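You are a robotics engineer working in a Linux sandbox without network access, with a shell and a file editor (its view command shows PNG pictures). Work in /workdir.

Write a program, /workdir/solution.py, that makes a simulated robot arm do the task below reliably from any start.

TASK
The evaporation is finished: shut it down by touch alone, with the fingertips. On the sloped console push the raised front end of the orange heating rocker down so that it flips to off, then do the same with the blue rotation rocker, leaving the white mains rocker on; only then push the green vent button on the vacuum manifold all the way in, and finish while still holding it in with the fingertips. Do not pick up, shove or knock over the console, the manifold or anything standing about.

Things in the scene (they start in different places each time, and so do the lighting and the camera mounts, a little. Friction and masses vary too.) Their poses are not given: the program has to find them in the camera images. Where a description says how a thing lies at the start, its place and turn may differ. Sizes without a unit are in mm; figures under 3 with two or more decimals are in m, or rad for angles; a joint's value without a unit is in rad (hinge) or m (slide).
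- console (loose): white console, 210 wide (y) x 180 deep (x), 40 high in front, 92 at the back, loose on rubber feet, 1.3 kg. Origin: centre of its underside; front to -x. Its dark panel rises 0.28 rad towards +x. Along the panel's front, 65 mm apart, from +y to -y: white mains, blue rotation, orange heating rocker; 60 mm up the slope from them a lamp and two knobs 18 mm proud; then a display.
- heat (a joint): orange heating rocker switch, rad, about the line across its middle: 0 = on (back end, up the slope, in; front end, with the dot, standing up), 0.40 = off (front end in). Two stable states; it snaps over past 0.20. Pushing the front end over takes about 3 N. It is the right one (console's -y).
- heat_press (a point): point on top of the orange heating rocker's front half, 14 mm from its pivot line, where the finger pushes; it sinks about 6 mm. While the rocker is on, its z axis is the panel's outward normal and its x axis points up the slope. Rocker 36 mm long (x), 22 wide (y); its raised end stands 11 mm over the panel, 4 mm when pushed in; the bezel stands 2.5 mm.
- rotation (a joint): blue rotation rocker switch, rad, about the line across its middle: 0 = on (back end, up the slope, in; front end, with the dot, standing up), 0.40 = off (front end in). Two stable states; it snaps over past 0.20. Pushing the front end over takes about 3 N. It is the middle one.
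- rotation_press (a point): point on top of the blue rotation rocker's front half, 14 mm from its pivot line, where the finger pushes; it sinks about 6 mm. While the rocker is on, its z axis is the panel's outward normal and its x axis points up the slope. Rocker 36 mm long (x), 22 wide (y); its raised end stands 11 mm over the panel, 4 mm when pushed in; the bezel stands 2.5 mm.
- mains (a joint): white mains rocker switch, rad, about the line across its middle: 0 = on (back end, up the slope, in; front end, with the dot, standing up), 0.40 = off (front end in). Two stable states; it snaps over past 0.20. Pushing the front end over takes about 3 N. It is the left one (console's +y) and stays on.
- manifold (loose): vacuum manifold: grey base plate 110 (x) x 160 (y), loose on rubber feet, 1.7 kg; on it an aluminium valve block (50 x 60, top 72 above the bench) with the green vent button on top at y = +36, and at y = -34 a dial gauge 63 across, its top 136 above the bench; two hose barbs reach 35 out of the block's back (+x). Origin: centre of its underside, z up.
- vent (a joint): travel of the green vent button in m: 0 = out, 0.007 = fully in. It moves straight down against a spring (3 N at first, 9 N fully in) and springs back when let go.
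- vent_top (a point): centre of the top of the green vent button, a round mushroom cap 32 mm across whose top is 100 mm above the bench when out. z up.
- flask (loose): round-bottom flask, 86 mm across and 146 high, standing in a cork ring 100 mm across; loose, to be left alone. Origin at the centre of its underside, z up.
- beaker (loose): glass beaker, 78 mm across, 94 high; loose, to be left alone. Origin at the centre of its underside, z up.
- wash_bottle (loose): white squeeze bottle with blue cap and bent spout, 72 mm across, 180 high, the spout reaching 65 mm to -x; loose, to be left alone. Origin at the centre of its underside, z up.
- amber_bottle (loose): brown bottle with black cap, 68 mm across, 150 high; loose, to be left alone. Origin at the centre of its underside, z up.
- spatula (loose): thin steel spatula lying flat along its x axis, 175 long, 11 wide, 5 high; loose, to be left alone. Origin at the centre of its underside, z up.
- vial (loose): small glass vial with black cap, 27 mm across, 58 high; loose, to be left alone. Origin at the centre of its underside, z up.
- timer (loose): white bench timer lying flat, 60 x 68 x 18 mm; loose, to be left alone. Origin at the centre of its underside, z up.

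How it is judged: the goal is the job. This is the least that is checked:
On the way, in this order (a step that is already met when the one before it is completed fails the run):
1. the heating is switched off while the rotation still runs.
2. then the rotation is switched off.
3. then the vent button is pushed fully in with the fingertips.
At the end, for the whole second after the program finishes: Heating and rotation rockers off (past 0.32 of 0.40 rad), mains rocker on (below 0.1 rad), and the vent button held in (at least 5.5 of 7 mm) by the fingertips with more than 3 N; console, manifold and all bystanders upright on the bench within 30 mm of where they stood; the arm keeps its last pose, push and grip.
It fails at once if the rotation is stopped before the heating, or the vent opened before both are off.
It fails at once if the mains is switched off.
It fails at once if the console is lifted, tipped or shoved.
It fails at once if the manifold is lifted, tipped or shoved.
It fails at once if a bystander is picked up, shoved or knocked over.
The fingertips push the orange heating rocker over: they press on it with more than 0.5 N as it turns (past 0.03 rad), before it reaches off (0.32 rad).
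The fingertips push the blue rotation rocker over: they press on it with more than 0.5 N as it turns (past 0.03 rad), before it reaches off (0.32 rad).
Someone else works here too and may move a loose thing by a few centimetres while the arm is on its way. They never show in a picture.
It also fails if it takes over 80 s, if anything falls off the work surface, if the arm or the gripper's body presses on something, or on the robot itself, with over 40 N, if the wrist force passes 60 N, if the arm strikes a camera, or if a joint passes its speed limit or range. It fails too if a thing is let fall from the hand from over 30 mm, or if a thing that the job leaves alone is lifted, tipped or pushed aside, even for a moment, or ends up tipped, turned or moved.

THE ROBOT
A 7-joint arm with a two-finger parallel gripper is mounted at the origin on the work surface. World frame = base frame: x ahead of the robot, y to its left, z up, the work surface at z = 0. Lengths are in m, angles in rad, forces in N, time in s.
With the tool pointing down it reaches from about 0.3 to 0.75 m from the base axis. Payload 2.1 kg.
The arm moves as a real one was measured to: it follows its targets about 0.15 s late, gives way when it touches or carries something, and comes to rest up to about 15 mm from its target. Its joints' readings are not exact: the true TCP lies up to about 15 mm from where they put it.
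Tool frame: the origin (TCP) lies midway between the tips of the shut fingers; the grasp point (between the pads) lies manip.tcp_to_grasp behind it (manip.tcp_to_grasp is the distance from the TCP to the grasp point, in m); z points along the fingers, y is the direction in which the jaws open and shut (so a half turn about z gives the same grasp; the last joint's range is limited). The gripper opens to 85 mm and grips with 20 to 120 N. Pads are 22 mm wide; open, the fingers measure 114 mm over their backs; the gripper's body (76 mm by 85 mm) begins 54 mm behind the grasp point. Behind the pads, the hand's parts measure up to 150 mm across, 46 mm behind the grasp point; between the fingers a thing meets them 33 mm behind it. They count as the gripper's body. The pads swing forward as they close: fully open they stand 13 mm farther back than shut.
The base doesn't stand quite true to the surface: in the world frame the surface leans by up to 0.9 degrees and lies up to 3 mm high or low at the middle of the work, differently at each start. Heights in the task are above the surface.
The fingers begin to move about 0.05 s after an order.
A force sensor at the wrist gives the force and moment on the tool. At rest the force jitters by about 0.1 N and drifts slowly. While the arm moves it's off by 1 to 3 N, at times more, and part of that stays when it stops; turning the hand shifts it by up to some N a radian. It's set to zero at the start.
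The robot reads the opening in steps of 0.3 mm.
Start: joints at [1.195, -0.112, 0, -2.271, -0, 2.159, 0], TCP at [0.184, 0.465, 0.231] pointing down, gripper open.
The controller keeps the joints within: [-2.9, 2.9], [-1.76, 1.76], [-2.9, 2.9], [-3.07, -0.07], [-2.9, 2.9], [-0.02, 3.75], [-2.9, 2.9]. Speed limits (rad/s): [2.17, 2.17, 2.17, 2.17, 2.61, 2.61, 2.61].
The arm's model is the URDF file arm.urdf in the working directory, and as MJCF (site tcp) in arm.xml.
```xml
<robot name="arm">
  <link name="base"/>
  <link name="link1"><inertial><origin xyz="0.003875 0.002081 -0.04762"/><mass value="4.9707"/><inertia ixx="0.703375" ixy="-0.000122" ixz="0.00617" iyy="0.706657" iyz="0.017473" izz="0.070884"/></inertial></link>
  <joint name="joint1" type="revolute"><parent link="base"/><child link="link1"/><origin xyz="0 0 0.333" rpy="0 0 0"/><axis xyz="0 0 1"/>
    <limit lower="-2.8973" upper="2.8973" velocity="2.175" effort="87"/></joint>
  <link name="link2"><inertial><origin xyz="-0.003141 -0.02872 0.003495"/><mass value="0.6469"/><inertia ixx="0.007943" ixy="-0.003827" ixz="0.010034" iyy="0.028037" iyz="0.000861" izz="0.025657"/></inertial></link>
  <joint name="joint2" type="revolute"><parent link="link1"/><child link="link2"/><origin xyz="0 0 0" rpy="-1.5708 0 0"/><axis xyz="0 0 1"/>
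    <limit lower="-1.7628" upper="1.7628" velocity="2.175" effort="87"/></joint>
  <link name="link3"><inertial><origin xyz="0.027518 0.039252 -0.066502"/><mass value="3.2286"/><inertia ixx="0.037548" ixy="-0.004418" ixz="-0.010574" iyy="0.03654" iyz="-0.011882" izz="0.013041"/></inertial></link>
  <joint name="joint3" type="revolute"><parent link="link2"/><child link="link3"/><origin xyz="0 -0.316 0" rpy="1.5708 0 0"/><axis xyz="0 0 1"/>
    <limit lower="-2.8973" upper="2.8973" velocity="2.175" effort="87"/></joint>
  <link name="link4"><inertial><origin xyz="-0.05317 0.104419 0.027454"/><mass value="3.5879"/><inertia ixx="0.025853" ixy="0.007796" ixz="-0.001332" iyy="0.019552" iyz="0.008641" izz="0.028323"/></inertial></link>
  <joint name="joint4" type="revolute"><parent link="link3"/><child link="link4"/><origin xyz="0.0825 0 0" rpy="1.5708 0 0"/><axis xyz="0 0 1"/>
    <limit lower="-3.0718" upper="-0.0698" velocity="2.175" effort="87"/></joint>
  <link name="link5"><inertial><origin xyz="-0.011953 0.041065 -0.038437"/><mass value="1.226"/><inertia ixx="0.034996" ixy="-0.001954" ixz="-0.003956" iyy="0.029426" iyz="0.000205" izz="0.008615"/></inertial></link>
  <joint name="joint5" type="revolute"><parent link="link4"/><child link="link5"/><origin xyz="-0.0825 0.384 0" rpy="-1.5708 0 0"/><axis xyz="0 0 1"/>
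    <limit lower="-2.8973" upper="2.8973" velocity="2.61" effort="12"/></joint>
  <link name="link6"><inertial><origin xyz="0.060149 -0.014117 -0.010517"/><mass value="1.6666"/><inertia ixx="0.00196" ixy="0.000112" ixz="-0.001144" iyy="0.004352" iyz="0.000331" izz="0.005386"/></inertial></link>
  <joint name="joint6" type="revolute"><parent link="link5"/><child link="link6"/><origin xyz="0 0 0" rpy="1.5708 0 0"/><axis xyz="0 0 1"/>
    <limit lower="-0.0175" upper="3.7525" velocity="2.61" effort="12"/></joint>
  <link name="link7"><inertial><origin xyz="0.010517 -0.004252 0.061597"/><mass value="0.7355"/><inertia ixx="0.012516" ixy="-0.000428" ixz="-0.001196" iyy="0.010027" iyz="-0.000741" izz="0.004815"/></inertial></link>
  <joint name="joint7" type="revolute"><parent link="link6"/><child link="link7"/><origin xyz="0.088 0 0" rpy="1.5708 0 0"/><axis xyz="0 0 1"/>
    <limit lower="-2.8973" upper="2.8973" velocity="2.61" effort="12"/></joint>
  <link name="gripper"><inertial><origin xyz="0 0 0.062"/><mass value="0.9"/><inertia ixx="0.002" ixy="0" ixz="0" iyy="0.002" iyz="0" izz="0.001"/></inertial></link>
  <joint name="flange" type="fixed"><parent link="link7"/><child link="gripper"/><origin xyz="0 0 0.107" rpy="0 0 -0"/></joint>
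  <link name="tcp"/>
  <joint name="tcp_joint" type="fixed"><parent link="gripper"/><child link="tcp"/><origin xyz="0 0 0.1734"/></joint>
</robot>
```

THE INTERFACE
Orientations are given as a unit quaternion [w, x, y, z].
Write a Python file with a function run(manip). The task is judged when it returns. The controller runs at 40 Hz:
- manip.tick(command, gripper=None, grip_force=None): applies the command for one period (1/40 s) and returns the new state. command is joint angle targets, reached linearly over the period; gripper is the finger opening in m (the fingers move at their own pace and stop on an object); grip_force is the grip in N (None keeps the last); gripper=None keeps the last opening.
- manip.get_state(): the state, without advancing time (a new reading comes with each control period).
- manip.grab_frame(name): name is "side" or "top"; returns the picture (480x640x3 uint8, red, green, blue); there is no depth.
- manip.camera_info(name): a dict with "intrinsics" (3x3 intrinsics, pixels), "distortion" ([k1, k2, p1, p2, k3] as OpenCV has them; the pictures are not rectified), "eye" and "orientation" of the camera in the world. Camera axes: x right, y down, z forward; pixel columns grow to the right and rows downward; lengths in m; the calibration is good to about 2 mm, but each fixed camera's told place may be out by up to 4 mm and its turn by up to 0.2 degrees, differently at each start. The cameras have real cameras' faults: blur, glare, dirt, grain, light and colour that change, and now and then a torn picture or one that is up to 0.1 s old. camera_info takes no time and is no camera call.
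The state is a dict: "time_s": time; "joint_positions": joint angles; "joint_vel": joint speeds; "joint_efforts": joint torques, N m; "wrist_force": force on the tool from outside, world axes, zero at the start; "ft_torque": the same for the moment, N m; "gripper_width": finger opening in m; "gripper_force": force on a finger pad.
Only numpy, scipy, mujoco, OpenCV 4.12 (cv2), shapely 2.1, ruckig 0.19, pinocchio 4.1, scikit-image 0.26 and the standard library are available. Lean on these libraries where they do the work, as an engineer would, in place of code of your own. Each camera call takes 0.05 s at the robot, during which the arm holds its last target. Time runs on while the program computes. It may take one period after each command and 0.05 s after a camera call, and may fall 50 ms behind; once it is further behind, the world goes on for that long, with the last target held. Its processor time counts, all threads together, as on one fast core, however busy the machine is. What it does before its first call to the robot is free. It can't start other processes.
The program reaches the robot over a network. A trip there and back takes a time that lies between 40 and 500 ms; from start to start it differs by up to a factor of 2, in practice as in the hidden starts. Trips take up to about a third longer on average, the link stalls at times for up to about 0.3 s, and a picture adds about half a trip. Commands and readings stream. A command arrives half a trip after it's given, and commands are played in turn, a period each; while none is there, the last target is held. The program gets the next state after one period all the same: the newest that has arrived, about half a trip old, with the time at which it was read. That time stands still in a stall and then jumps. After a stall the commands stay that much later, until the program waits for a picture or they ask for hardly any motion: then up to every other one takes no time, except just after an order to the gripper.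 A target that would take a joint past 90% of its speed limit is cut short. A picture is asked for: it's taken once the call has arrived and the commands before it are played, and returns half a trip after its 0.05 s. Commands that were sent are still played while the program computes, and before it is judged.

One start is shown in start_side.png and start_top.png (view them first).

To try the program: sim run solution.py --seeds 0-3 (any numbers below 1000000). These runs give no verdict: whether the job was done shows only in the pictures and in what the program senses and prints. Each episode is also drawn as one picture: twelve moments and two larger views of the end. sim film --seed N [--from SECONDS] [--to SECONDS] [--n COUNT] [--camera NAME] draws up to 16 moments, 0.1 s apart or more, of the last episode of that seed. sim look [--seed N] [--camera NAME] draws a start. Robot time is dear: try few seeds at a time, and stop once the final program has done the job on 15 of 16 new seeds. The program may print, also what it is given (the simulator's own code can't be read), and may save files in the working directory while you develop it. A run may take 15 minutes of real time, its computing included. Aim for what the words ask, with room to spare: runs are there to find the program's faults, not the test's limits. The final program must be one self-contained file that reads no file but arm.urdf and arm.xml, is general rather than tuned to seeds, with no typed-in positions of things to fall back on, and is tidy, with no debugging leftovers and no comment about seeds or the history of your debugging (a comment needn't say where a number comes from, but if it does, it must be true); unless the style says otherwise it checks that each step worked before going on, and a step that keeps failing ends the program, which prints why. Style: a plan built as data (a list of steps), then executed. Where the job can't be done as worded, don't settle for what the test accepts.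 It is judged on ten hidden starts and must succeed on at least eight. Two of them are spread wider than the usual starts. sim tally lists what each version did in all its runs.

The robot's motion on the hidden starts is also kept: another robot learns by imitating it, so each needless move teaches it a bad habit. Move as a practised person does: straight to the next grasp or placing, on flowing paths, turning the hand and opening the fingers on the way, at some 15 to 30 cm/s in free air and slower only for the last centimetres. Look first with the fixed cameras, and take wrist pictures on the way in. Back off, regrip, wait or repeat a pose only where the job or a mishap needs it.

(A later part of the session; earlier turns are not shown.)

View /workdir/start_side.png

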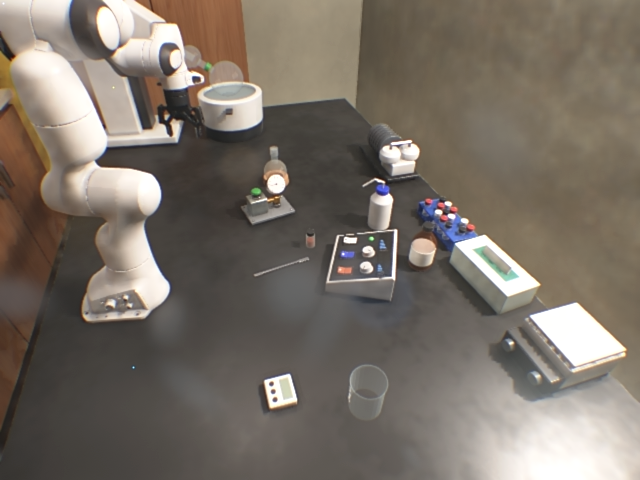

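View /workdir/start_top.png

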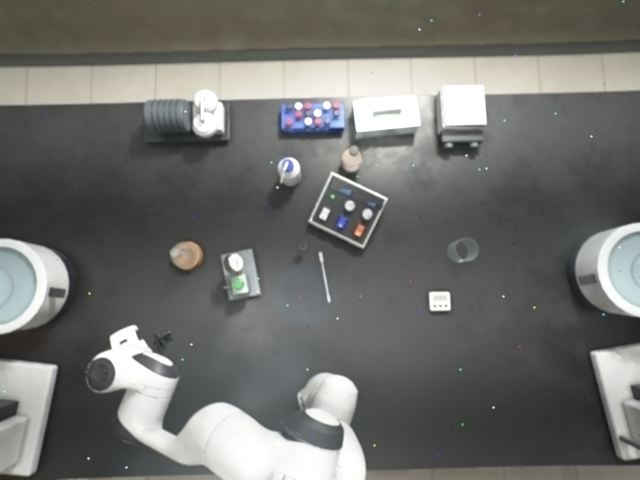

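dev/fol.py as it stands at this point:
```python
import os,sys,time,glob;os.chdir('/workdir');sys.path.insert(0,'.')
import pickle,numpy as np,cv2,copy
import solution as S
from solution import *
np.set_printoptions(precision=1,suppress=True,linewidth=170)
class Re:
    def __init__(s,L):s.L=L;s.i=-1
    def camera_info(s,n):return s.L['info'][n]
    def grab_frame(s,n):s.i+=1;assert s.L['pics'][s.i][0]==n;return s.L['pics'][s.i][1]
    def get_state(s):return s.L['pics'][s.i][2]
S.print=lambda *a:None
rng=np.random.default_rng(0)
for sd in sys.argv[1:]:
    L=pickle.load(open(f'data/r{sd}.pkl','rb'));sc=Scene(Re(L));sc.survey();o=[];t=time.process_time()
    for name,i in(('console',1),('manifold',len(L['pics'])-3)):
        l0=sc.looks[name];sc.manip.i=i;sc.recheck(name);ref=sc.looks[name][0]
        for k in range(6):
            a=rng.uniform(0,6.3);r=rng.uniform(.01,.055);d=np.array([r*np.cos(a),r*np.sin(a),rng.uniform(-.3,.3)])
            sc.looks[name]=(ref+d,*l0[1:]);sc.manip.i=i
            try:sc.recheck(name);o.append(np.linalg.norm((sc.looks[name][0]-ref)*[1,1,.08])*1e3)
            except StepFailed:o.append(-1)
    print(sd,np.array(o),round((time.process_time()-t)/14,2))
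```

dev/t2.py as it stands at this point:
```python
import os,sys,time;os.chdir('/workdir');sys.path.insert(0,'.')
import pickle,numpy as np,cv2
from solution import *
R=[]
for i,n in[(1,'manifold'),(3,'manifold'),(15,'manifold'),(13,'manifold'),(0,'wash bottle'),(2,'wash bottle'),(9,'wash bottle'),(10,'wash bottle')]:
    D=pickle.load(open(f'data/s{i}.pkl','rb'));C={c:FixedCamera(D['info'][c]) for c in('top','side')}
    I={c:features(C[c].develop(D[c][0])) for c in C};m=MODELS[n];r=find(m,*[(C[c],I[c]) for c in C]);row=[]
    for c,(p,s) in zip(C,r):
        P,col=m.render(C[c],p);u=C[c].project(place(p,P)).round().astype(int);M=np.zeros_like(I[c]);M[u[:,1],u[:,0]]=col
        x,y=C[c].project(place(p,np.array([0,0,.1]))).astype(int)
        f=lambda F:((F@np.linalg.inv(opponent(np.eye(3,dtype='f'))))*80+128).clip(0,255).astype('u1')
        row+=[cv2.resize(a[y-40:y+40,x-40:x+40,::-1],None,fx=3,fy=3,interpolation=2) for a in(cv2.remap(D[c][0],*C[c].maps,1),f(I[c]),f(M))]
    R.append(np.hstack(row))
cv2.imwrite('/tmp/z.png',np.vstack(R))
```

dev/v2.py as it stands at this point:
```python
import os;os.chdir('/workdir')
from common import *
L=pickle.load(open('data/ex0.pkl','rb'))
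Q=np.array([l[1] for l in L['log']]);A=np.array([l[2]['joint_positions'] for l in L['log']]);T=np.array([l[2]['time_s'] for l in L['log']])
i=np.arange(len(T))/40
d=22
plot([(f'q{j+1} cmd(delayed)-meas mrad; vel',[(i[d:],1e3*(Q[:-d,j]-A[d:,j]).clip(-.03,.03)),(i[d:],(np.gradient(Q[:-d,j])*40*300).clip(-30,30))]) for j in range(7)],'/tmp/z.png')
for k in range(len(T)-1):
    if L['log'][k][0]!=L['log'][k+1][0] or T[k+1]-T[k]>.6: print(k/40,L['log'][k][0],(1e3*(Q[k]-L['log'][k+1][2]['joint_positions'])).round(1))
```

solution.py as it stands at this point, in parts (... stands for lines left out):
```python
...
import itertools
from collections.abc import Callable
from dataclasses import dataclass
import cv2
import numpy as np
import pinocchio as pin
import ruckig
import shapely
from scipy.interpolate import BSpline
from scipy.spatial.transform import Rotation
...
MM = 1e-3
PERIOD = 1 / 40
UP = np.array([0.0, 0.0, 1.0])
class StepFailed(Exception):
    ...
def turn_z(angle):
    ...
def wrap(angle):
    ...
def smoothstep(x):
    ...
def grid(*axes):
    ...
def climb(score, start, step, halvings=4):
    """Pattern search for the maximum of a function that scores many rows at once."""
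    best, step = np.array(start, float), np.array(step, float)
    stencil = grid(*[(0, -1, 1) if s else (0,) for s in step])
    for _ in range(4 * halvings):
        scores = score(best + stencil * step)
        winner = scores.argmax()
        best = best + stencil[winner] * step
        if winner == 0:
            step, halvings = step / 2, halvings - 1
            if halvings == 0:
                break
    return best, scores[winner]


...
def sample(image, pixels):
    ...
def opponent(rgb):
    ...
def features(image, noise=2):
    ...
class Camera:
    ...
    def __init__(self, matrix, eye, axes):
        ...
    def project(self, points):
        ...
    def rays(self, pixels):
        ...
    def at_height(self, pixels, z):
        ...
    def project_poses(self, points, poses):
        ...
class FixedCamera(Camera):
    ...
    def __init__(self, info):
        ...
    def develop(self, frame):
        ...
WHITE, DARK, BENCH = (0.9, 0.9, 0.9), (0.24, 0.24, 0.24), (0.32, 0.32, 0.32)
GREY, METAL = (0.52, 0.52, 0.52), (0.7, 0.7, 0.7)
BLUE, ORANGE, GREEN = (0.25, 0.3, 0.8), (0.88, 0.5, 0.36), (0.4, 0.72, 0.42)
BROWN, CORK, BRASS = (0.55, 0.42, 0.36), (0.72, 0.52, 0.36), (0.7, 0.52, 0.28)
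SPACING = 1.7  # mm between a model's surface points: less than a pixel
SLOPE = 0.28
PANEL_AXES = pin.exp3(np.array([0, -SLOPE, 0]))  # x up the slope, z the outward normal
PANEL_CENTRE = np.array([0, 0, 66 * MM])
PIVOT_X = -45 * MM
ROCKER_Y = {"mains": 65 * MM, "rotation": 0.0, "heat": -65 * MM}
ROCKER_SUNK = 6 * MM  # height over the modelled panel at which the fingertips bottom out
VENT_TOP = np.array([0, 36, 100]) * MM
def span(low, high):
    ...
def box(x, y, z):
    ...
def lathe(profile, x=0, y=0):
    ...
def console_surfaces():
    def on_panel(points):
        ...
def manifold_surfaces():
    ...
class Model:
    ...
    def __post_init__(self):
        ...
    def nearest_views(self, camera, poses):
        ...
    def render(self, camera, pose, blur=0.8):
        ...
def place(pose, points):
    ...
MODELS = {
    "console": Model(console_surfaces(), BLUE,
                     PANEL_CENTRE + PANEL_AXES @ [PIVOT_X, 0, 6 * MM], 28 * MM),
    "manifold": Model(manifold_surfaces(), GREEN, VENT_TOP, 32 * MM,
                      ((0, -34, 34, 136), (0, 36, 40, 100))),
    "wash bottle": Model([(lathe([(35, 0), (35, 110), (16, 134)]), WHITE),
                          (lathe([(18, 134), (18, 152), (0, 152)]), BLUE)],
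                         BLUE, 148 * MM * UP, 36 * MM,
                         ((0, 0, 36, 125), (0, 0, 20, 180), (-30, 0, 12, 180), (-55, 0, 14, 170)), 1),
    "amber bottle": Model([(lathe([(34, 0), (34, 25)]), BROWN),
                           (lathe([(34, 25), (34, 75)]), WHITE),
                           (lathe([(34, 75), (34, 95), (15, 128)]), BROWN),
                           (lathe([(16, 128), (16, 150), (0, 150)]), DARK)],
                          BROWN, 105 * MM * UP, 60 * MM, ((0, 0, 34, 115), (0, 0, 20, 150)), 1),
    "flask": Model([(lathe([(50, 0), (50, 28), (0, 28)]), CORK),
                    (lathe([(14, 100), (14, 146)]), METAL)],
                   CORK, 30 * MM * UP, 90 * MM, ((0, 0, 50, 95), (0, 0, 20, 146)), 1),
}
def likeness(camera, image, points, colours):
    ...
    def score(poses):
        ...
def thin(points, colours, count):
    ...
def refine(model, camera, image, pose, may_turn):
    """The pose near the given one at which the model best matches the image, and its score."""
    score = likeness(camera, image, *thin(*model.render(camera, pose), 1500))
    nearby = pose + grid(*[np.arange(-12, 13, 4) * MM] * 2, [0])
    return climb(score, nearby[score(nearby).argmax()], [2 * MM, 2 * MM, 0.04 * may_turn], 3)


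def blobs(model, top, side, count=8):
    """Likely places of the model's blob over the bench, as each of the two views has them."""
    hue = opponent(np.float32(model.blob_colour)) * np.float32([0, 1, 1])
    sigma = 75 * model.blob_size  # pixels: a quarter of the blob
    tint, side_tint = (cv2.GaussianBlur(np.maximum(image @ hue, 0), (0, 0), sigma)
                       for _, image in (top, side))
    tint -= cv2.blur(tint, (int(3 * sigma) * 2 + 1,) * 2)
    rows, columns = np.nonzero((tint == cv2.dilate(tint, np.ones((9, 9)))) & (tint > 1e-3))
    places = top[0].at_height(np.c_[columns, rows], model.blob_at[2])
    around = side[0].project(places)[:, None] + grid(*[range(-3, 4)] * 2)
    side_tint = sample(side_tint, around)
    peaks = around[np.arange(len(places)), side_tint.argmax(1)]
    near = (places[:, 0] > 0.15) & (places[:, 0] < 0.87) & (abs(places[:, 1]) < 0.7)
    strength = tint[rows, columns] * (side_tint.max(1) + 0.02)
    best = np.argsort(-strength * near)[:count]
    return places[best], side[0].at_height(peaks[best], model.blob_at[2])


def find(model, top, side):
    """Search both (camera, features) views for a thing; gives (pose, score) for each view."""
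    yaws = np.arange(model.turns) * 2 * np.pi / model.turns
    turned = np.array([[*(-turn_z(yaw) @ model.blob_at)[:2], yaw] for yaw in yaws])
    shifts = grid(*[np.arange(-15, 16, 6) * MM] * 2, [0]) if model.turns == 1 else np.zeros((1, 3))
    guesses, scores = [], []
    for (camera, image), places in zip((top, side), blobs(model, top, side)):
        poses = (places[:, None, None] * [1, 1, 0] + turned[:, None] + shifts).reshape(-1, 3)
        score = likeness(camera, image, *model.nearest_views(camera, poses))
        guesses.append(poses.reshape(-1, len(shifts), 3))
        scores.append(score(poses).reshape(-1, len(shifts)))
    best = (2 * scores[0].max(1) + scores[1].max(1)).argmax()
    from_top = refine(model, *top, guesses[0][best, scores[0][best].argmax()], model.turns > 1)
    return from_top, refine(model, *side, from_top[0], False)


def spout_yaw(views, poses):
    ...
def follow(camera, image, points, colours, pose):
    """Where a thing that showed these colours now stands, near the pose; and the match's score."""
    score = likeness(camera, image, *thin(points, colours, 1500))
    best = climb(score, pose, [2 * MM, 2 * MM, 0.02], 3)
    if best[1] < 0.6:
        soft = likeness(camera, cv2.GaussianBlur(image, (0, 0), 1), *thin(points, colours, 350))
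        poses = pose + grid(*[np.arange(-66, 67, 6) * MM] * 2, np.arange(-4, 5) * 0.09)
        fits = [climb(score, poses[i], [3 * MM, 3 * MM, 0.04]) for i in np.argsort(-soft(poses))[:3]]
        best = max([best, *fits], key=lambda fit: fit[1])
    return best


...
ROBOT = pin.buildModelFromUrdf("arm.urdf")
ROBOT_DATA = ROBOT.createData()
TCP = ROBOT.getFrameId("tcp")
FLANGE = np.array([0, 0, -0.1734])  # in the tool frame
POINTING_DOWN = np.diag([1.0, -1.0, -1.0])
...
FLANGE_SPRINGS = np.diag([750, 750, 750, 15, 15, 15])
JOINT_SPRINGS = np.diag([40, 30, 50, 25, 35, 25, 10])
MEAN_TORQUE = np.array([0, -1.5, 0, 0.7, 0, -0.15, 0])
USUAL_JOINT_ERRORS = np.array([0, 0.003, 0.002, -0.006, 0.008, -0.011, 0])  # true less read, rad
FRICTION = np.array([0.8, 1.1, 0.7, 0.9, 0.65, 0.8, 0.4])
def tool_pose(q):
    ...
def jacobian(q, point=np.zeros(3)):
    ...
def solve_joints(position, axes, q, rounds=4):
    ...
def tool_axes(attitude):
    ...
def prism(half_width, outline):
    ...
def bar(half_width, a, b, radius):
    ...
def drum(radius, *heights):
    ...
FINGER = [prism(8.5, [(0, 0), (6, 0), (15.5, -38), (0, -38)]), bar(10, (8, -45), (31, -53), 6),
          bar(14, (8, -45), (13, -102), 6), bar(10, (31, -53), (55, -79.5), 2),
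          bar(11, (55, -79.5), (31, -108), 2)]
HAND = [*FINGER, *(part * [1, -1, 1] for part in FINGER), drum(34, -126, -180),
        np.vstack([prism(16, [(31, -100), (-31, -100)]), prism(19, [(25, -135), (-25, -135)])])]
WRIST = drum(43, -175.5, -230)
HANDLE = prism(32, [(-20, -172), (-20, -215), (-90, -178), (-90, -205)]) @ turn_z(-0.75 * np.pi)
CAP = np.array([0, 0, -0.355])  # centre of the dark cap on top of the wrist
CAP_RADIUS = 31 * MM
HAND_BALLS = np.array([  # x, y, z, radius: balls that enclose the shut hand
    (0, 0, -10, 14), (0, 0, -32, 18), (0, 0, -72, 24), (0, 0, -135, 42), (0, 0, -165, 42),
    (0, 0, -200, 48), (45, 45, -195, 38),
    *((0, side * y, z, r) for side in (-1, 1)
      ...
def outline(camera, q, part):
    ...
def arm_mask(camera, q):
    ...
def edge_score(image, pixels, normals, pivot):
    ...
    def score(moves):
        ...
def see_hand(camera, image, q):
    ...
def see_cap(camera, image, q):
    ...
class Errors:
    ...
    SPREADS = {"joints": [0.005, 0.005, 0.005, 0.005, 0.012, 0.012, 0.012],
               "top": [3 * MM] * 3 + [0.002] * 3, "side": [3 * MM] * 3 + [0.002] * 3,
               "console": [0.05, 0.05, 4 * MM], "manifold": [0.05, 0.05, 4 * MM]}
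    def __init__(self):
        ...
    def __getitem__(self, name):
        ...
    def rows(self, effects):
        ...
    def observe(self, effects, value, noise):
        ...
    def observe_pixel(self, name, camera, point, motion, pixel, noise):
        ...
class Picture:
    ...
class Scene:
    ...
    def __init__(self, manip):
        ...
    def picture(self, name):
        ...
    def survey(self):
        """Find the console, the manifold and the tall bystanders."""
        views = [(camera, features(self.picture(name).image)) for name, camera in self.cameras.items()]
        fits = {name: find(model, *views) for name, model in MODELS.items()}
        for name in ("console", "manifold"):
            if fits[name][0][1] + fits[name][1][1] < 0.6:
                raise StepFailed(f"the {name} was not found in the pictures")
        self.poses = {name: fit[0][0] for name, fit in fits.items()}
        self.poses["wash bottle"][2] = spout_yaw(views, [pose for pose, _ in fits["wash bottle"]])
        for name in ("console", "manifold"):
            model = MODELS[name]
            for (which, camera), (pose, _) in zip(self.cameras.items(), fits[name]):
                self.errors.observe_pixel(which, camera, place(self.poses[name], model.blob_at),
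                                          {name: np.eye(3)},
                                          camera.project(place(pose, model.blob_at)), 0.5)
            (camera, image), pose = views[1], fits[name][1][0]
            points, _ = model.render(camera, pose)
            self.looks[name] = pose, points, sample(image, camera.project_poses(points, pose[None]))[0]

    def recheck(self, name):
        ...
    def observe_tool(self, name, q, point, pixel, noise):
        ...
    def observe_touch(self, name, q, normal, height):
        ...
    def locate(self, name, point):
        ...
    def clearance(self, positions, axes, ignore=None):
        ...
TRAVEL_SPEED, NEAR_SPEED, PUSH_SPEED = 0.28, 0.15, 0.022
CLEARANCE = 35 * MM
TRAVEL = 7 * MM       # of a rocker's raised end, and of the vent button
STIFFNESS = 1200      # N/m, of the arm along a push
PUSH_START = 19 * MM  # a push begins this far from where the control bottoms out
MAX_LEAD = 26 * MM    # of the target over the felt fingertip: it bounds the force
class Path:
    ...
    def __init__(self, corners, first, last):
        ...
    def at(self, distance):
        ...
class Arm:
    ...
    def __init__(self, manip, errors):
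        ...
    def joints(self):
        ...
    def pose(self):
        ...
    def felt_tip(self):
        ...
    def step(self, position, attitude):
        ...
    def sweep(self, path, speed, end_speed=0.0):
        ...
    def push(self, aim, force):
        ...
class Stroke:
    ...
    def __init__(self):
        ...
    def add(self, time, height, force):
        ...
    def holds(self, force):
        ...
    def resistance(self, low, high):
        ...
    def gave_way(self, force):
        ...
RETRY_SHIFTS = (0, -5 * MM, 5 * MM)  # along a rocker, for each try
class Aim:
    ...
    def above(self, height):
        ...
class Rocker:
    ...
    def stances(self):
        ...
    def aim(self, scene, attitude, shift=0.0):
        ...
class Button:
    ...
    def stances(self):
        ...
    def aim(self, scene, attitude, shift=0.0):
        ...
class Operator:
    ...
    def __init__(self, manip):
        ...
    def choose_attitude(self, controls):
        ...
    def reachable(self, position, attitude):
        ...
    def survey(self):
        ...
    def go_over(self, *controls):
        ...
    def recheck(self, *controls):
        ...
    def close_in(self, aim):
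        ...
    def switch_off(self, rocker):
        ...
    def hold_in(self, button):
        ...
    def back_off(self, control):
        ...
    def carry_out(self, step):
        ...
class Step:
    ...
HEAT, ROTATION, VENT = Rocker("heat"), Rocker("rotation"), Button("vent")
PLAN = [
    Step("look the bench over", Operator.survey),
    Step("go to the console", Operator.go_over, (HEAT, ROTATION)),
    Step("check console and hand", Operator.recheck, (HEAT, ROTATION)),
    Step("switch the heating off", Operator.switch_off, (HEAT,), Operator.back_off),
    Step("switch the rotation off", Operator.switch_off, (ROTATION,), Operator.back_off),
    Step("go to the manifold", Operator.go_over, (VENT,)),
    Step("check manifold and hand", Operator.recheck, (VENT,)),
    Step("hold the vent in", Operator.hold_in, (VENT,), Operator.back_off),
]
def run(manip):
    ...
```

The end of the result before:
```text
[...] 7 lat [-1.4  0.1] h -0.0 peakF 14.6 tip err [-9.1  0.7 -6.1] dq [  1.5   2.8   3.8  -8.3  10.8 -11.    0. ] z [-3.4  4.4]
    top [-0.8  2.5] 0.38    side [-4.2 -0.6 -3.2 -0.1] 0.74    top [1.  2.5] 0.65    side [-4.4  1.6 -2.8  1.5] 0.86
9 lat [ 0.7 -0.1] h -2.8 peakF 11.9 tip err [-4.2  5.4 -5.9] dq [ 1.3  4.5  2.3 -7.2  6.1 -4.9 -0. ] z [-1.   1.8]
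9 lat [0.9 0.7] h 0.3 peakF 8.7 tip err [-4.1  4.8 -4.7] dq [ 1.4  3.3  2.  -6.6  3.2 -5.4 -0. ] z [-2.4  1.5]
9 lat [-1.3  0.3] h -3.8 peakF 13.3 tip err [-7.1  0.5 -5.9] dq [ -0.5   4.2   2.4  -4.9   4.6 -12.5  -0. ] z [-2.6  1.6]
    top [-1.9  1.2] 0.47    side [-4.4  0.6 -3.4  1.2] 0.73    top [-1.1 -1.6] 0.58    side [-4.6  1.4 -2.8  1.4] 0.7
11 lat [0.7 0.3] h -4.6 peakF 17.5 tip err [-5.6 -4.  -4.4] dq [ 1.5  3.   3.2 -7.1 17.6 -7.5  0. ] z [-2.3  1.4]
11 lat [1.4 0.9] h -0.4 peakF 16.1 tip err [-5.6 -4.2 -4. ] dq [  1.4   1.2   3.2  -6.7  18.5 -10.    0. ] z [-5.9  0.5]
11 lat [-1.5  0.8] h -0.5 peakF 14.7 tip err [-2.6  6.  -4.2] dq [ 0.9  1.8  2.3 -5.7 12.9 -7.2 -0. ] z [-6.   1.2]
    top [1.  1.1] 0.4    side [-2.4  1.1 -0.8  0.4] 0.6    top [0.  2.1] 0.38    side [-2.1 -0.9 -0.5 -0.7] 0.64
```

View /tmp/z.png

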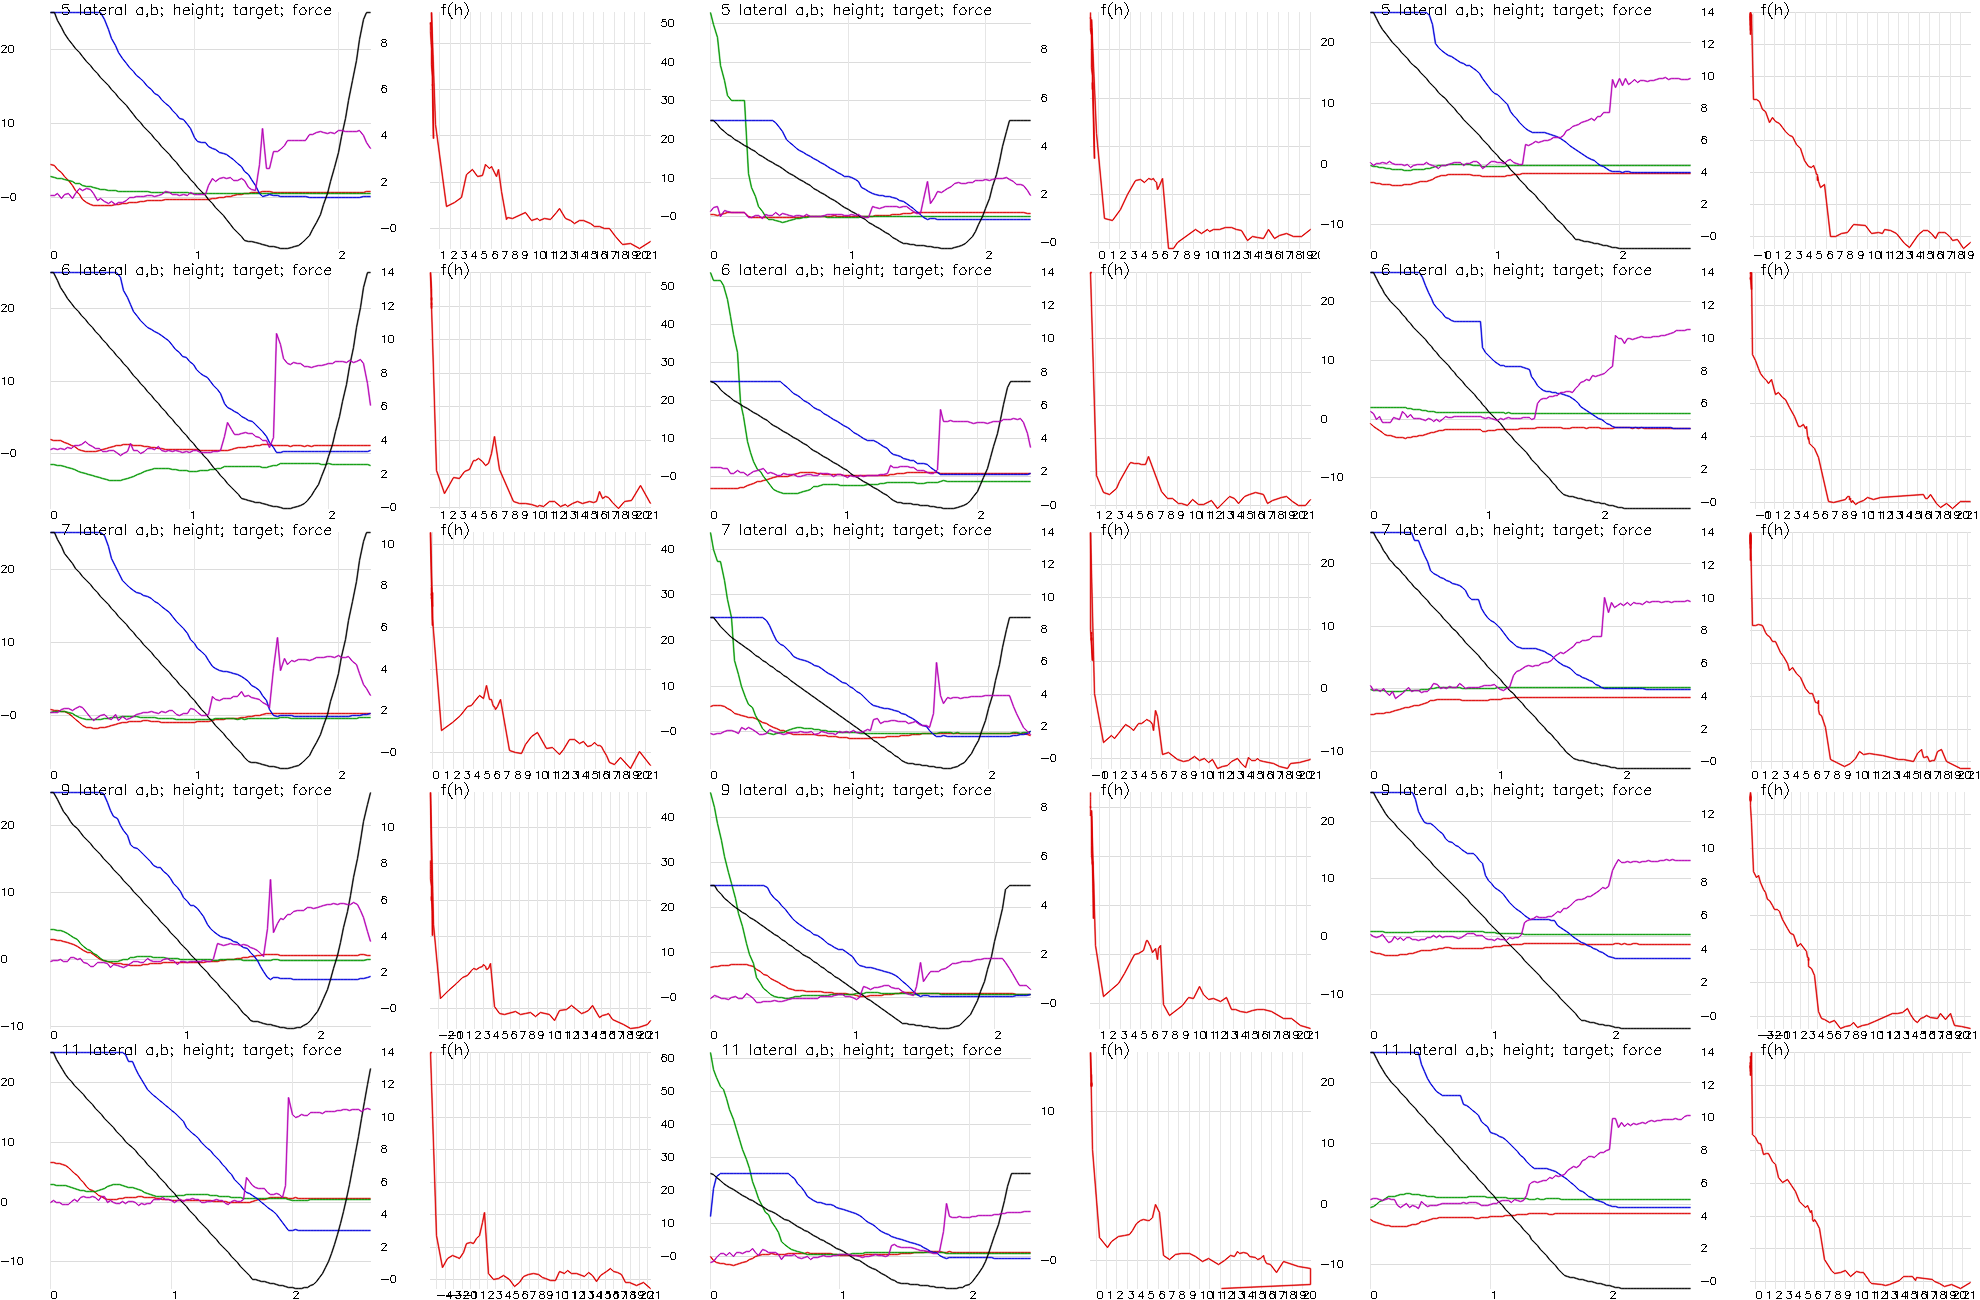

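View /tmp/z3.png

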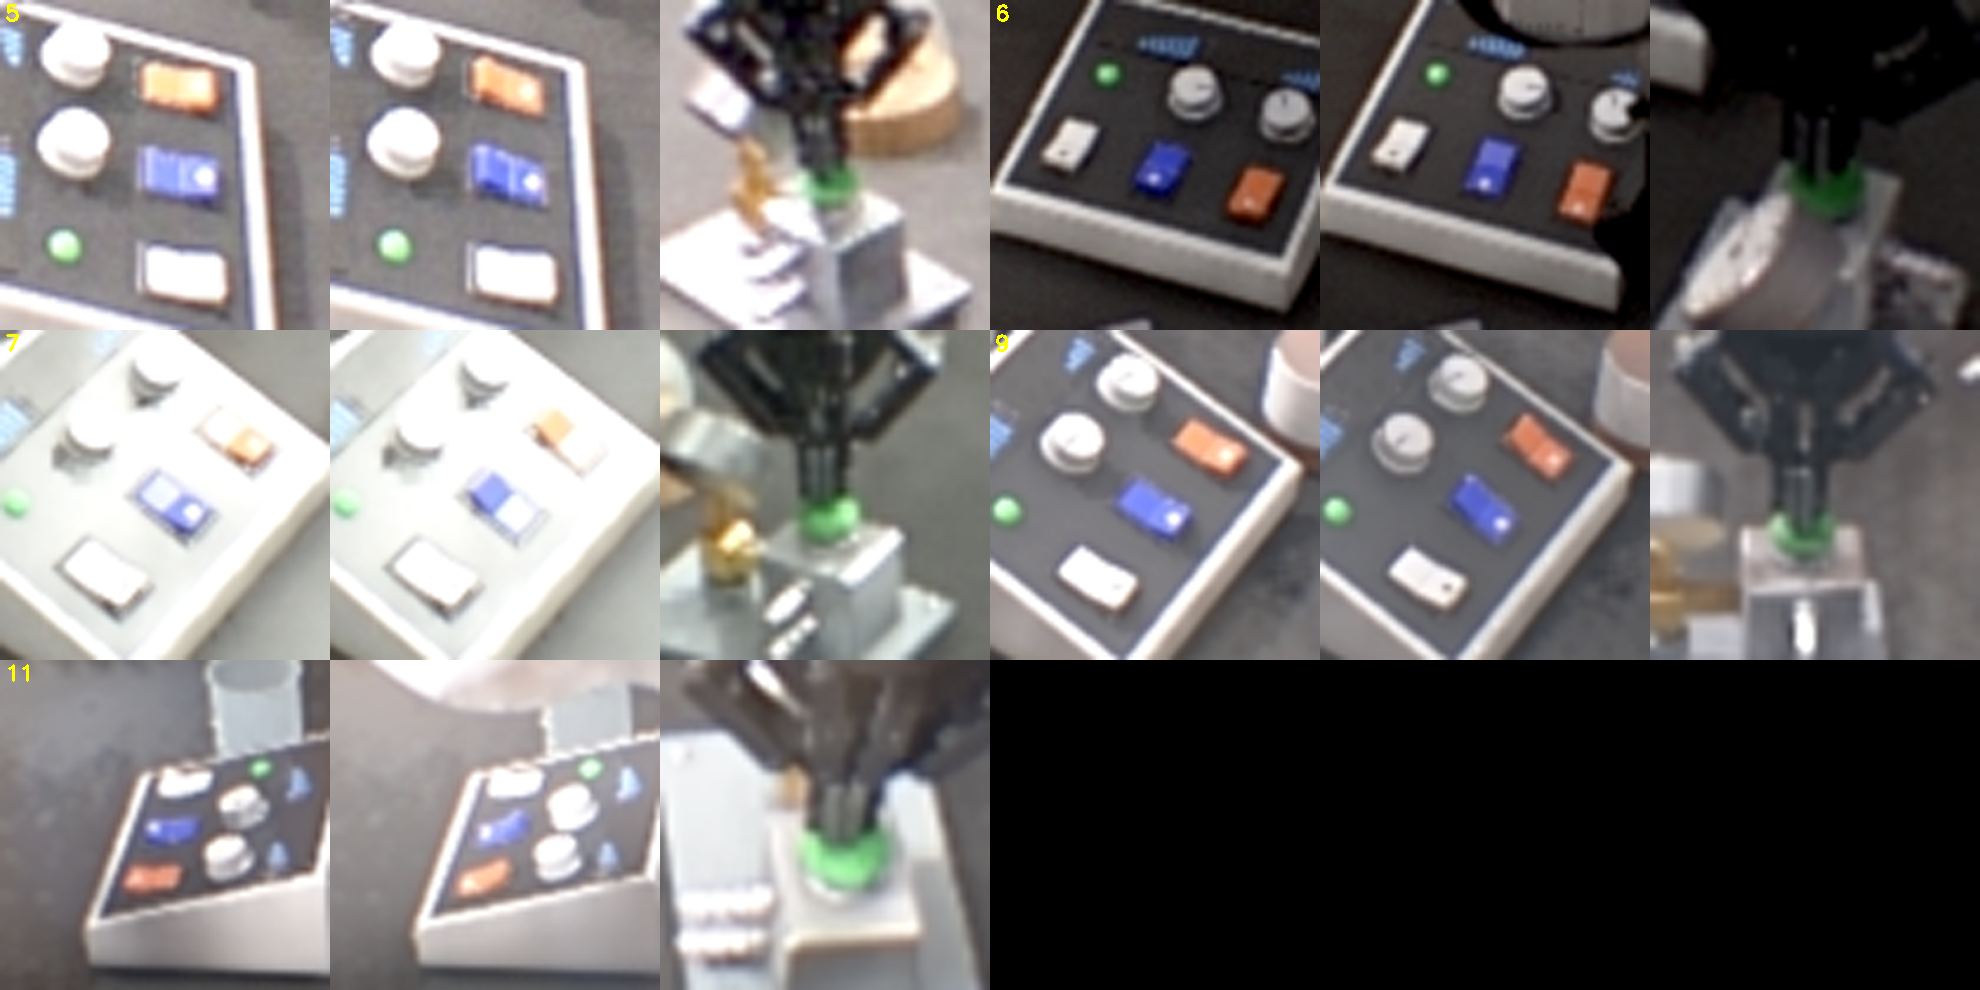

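```bash
cd /workdir; python - <<'E'
s=open('solution.py').read()
def rep(a,b):
    global s
    assert a in s,a
    s=s.replace(a,b)
rep("for _ in range(4 * halvings):","for _ in range(40):")
rep("if best[1] < 0.6:","if best[1] < 0.72:")
rep("def blobs(model, top, side, count=8):","def blobs(model, top, side, taken, count=8):")
rep("    strength = ","    for pose in taken:\n        near &= np.linalg.norm(places[:, :2] - pose[:2], axis=1) > 60 * MM\n    strength = ")
rep('''def find(model, top, side):
    """Search both (camera, features) views for a thing; gives (pose, score) for each view."""''','''def find(model, top, side, taken):
    """Search both (camera, features) views for a thing, away from the poses already taken.

    Gives its pose and the match's score for each view.
    """''')
rep("blobs(model, top, side))","blobs(model, top, side, taken))")
rep("        fits = {name: find(model, *views) for name, model in MODELS.items()}\n","        fits = {}\n        for name, model in MODELS.items():\n            fits[name] = find(model, *views, [fit[0][0] for fit in fits.values()])\n")
open('solution.py','w').write(s)
E
cat > dev/t5.py <<'E'
import os,sys,time,glob;os.chdir('/workdir');sys.path.insert(0,'.')
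import pickle,numpy as np,cv2
from solution import *
np.set_printoptions(precision=1,suppress=True,linewidth=170)
def allf(info,t,s):
    C={c:FixedCamera(info[c]) for c in('top','side')};V=[(C[c],features(C[c].develop(i))) for c,i in zip(C,(t,s))];f={}
    for n,m in MODELS.items():f[n]=find(m,*V,[x[0][0] for x in f.values()])
    return f
for i in range(16):
    D=pickle.load(open(f'data/s{i}.pkl','rb'));a,b=[allf(D['info'],D['top'][k],D['side'][k]) for k in(0,1)]
    print(i,*[f"{n[:4]} {min(a[n][0][1],b[n][0][1]):.2f} {min(a[n][1][1],b[n][1][1]):.2f} "+str(np.array([np.linalg.norm((a[n][k][0]-b[n][k][0])*[1,1,.05]) for k in(0,1)])*1e3) for n in a])
E
export OMP_NUM_THREADS=1; python dev/t5.py & python dev/fol.py 0 1 2 3 4 5 6 7 9 11 >/tmp/f; wait; cat /tmp/f; python dev/cal.py 0 1 2 3 4 5 6 7 9 11
python - <<'E'
import pickle,cv2,numpy as np
R=[]
for s in(5,6,7,9,11):
    L=pickle.load(open(f'/workdir/data/r{s}.pkl','rb'));print(L['endstate']['wrist_force'].round(1))
    a=L['pics'][0][1].mean(2);b=L['end']['top'].mean(2);R.append(np.dstack([a/a.mean(),b/b.mean(),b/b.mean()])[80:380,120:520]*100)
R.append(R[0]*0);cv2.imwrite('/tmp/z.png',cv2.resize(np.vstack([np.hstack(R[:3]),np.hstack(R[3:])]).clip(0,255).astype('u1'),None,fx=1.5,fy=1.5))
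E
```

View /tmp/z.png

```text
0 cons 0.66 0.56 [0. 0.] mani 0.62 0.52 [0. 0.] wash 0.71 0.80 [0. 0.] ambe 0.51 0.42 [0. 0.] flas 0.48 0.44 [0. 0.]
1 cons 0.70 0.62 [0. 0.] mani 0.56 0.54 [0. 0.] wash 0.62 0.64 [0. 0.] ambe 0.54 0.49 [0. 0.] flas 0.56 0.52 [0. 0.]
2 cons 0.73 0.48 [0.  0.5] mani 0.54 0.41 [0. 0.] wash 0.71 0.76 [0. 0.] ambe 0.49 0.38 [0.1 0.1] flas 0.57 0.55 [0.4 0.8]
3 cons 0.65 0.33 [0. 0.] mani 0.52 0.44 [0. 0.] wash 0.54 0.46 [0. 0.] ambe 0.47 0.20 [0. 0.] flas 0.45 0.54 [0. 0.]
4 cons 0.76 0.64 [0. 0.] mani 0.56 0.56 [0.  0.5] wash 0.72 0.74 [0. 0.] ambe 0.52 0.41 [0.4 2.2] flas 0.52 0.55 [0.6 0.4]
5 cons 0.68 0.59 [0. 0.] mani 0.42 0.42 [0. 0.] wash 0.50 0.71 [0. 0.] ambe 0.49 0.34 [0. 0.] flas 0.47 0.41 [0. 0.]
6 cons 0.75 0.71 [0. 0.] mani 0.60 0.66 [0. 0.] wash 0.72 0.78 [0. 0.] ambe 0.52 0.59 [1.2 0.3] flas 0.48 0.58 [0. 0.]
7 cons 0.72 0.26 [0. 0.] mani 0.58 0.54 [0.  0.5] wash 0.50 0.75 [0. 0.] ambe 0.38 0.26 [0. 0.] flas 0.48 0.45 [0.  0.5]
8 cons 0.73 0.65 [0. 0.] mani 0.57 0.64 [0. 0.] wash 0.71 0.73 [0. 0.] ambe 0.53 0.57 [0. 0.] flas 0.53 0.37 [0. 0.]
9 cons 0.63 0.56 [0. 0.] mani 0.53 0.51 [0. 0.] wash 0.55 0.77 [0.7 0.5] ambe 0.45 0.46 [1.2 2.1] flas 0.48 0.59 [0.6 0.6]
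10 cons 0.70 0.66 [0. 0.] mani 0.59 0.57 [0. 0.] wash 0.74 0.76 [0. 0.] ambe 0.49 0.42 [0.7 1. ] flas 0.49 0.57 [0.  0.5]
11 cons 0.59 0.61 [0.7 0.7] mani 0.45 0.61 [0.5 0.5] wash 0.31 0.70 [1.7 0.6] ambe 0.41 0.55 [2.1 1.8] flas 0.41 0.54 [0.6 0.6]
12 cons 0.70 0.67 [0.  0.7] mani 0.61 0.64 [0. 0.] wash 0.68 0.79 [0. 0.] ambe 0.52 0.53 [0. 0.] flas 0.53 0.66 [0.  0.5]
13 cons 0.70 0.50 [0. 0.] mani 0.49 0.44 [0. 0.] wash 0.70 0.76 [0.5 0. ] ambe 0.42 0.37 [0.4 0.4] flas 0.38 0.51 [0. 0.]
14 cons 0.64 0.64 [0.5 0. ] mani 0.59 0.63 [0. 0.] wash 0.51 0.77 [0.4 0.4] ambe 0.39 0.41 [0.6 0.6] flas 0.54 0.64 [0. 0.]
15 cons 0.71 0.51 [0.  0.5] mani 0.41 0.55 [0. 0.] wash 0.63 0.80 [0.  0.5] ambe 0.28 0.40 [0.8 0.1] flas 0.41 0.51 [3.  1.6]
0 [0.3 0.3 0.2 0.2 0.3 0.2 0.2 0.2 0.2 0.3 0.1 0.2] 0.2
1 [0.1 0.3 0.3 0.3 0.2 0.2 0.4 0.4 0.2 0.2 0.3 0.4] 0.12
2 [0.1 0.2 0.2 0.3 0.1 0.2 0.1 0.1 0.2 0.1 0.2 0.1] 0.18
3 [0.1 0.1 0.3 0.2 0.1 0.2 0.2 0.3 0.2 0.1 0.4 0.3] 0.23
4 [0.3 0.5 0.3 0.2 0.4 0.3 0.2 0.2 0.3 0.3 0.2 0.2] 0.11
5 [0.2 0.1 0.2 0.1 0.3 0.3 0.3 0.4 0.3 0.4 0.3 0.3] 0.11
6 [0.3 0.3 0.3 0.4 0.3 0.2 0.2 0.2 0.1 0.3 0.3 0.1] 0.2
7 [0.3 0.2 0.2 0.2 0.1 0.1 0.1 0.4 0.2 0.3 0.3 0.3] 0.15
9 [0.3 0.2 0.2 0.1 0.3 0.2 0.2 0.2 0.3 0.2 0.2 0.3] 0.11
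11 [0.1 0.3 0.3 0.2 0.2 0.3 0.2 0.2 0.1 0.2 0.1 0.3] 0.14
sp [ 5.  5.  5.  5. 12. 12. 12.] cap,rock,vent [-1.64 -0.48  0.23] +- [1.43 0.94 0.93] dq [0. 0. 0. 0. 0. 0. 0.] chi [ 7. 11.  6. 13. 11. 12. 11. 12. 15. 14.] 23 nll 63.9
sp [ 5.  6.  5.  8. 20. 25. 12.] cap,rock,vent [-2.24 -0.36  0.49] +- [1.54 1.   0.97] dq [0. 0. 0. 0. 0. 0. 0.] chi [ 7.  9.  5. 10.  8.  9.  9. 10. 13. 12.] 23 nll 70.5
sp [2. 2. 2. 2. 4. 4. 4.] cap,rock,vent [-0.61 -1.75 -1.14] +- [1.3  0.85 0.86] dq [0. 0. 0. 0. 0. 0. 0.] chi [11. 23.  9. 22. 18. 21. 14. 22. 23. 20.] 23 nll 94.7
sp [ 5.  5.  5.  5. 12. 12. 12.] cap,rock,vent [-1.73  0.69  1.41] +- [1.71 1.1  1.04] dq [ -1.86   3.67   5.24  -5.53  10.2  -11.18  -0.  ] chi [ 7.  8.  5.  9.  8.  8.  9.  8. 12. 10.] 23 nll 34.9
sp [ 5.  6.  5.  8. 20. 25. 12.] cap,rock,vent [-1.93  0.56  1.34] +- [1.75 1.11 1.05] dq [-2.02  3.45  5.38 -5.38  8.92 -9.73 -0.  ] chi [ 7.  7.  4.  8.  7.  7.  8.  8. 11. 10.] 23 nll 57.8
sp [2. 2. 2. 2. 4. 4. 4.] cap,rock,vent [-1.16  0.84  1.48] +- [1.63 1.08 1.03] dq [ -1.45   3.33   4.9   -6.52  11.33 -10.61  -0.  ] chi [ 9.  9.  5.  9.  8.  8.  9.  8. 13. 11.] 23 nll 2.7
[-4.4 -1.6 14.2]
[-4.3  1.6 15.3]
[-4.1 -0.7 14. ]
[-4.4 -0.2 13.4]
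[-3.9  2.1 14.7]
```

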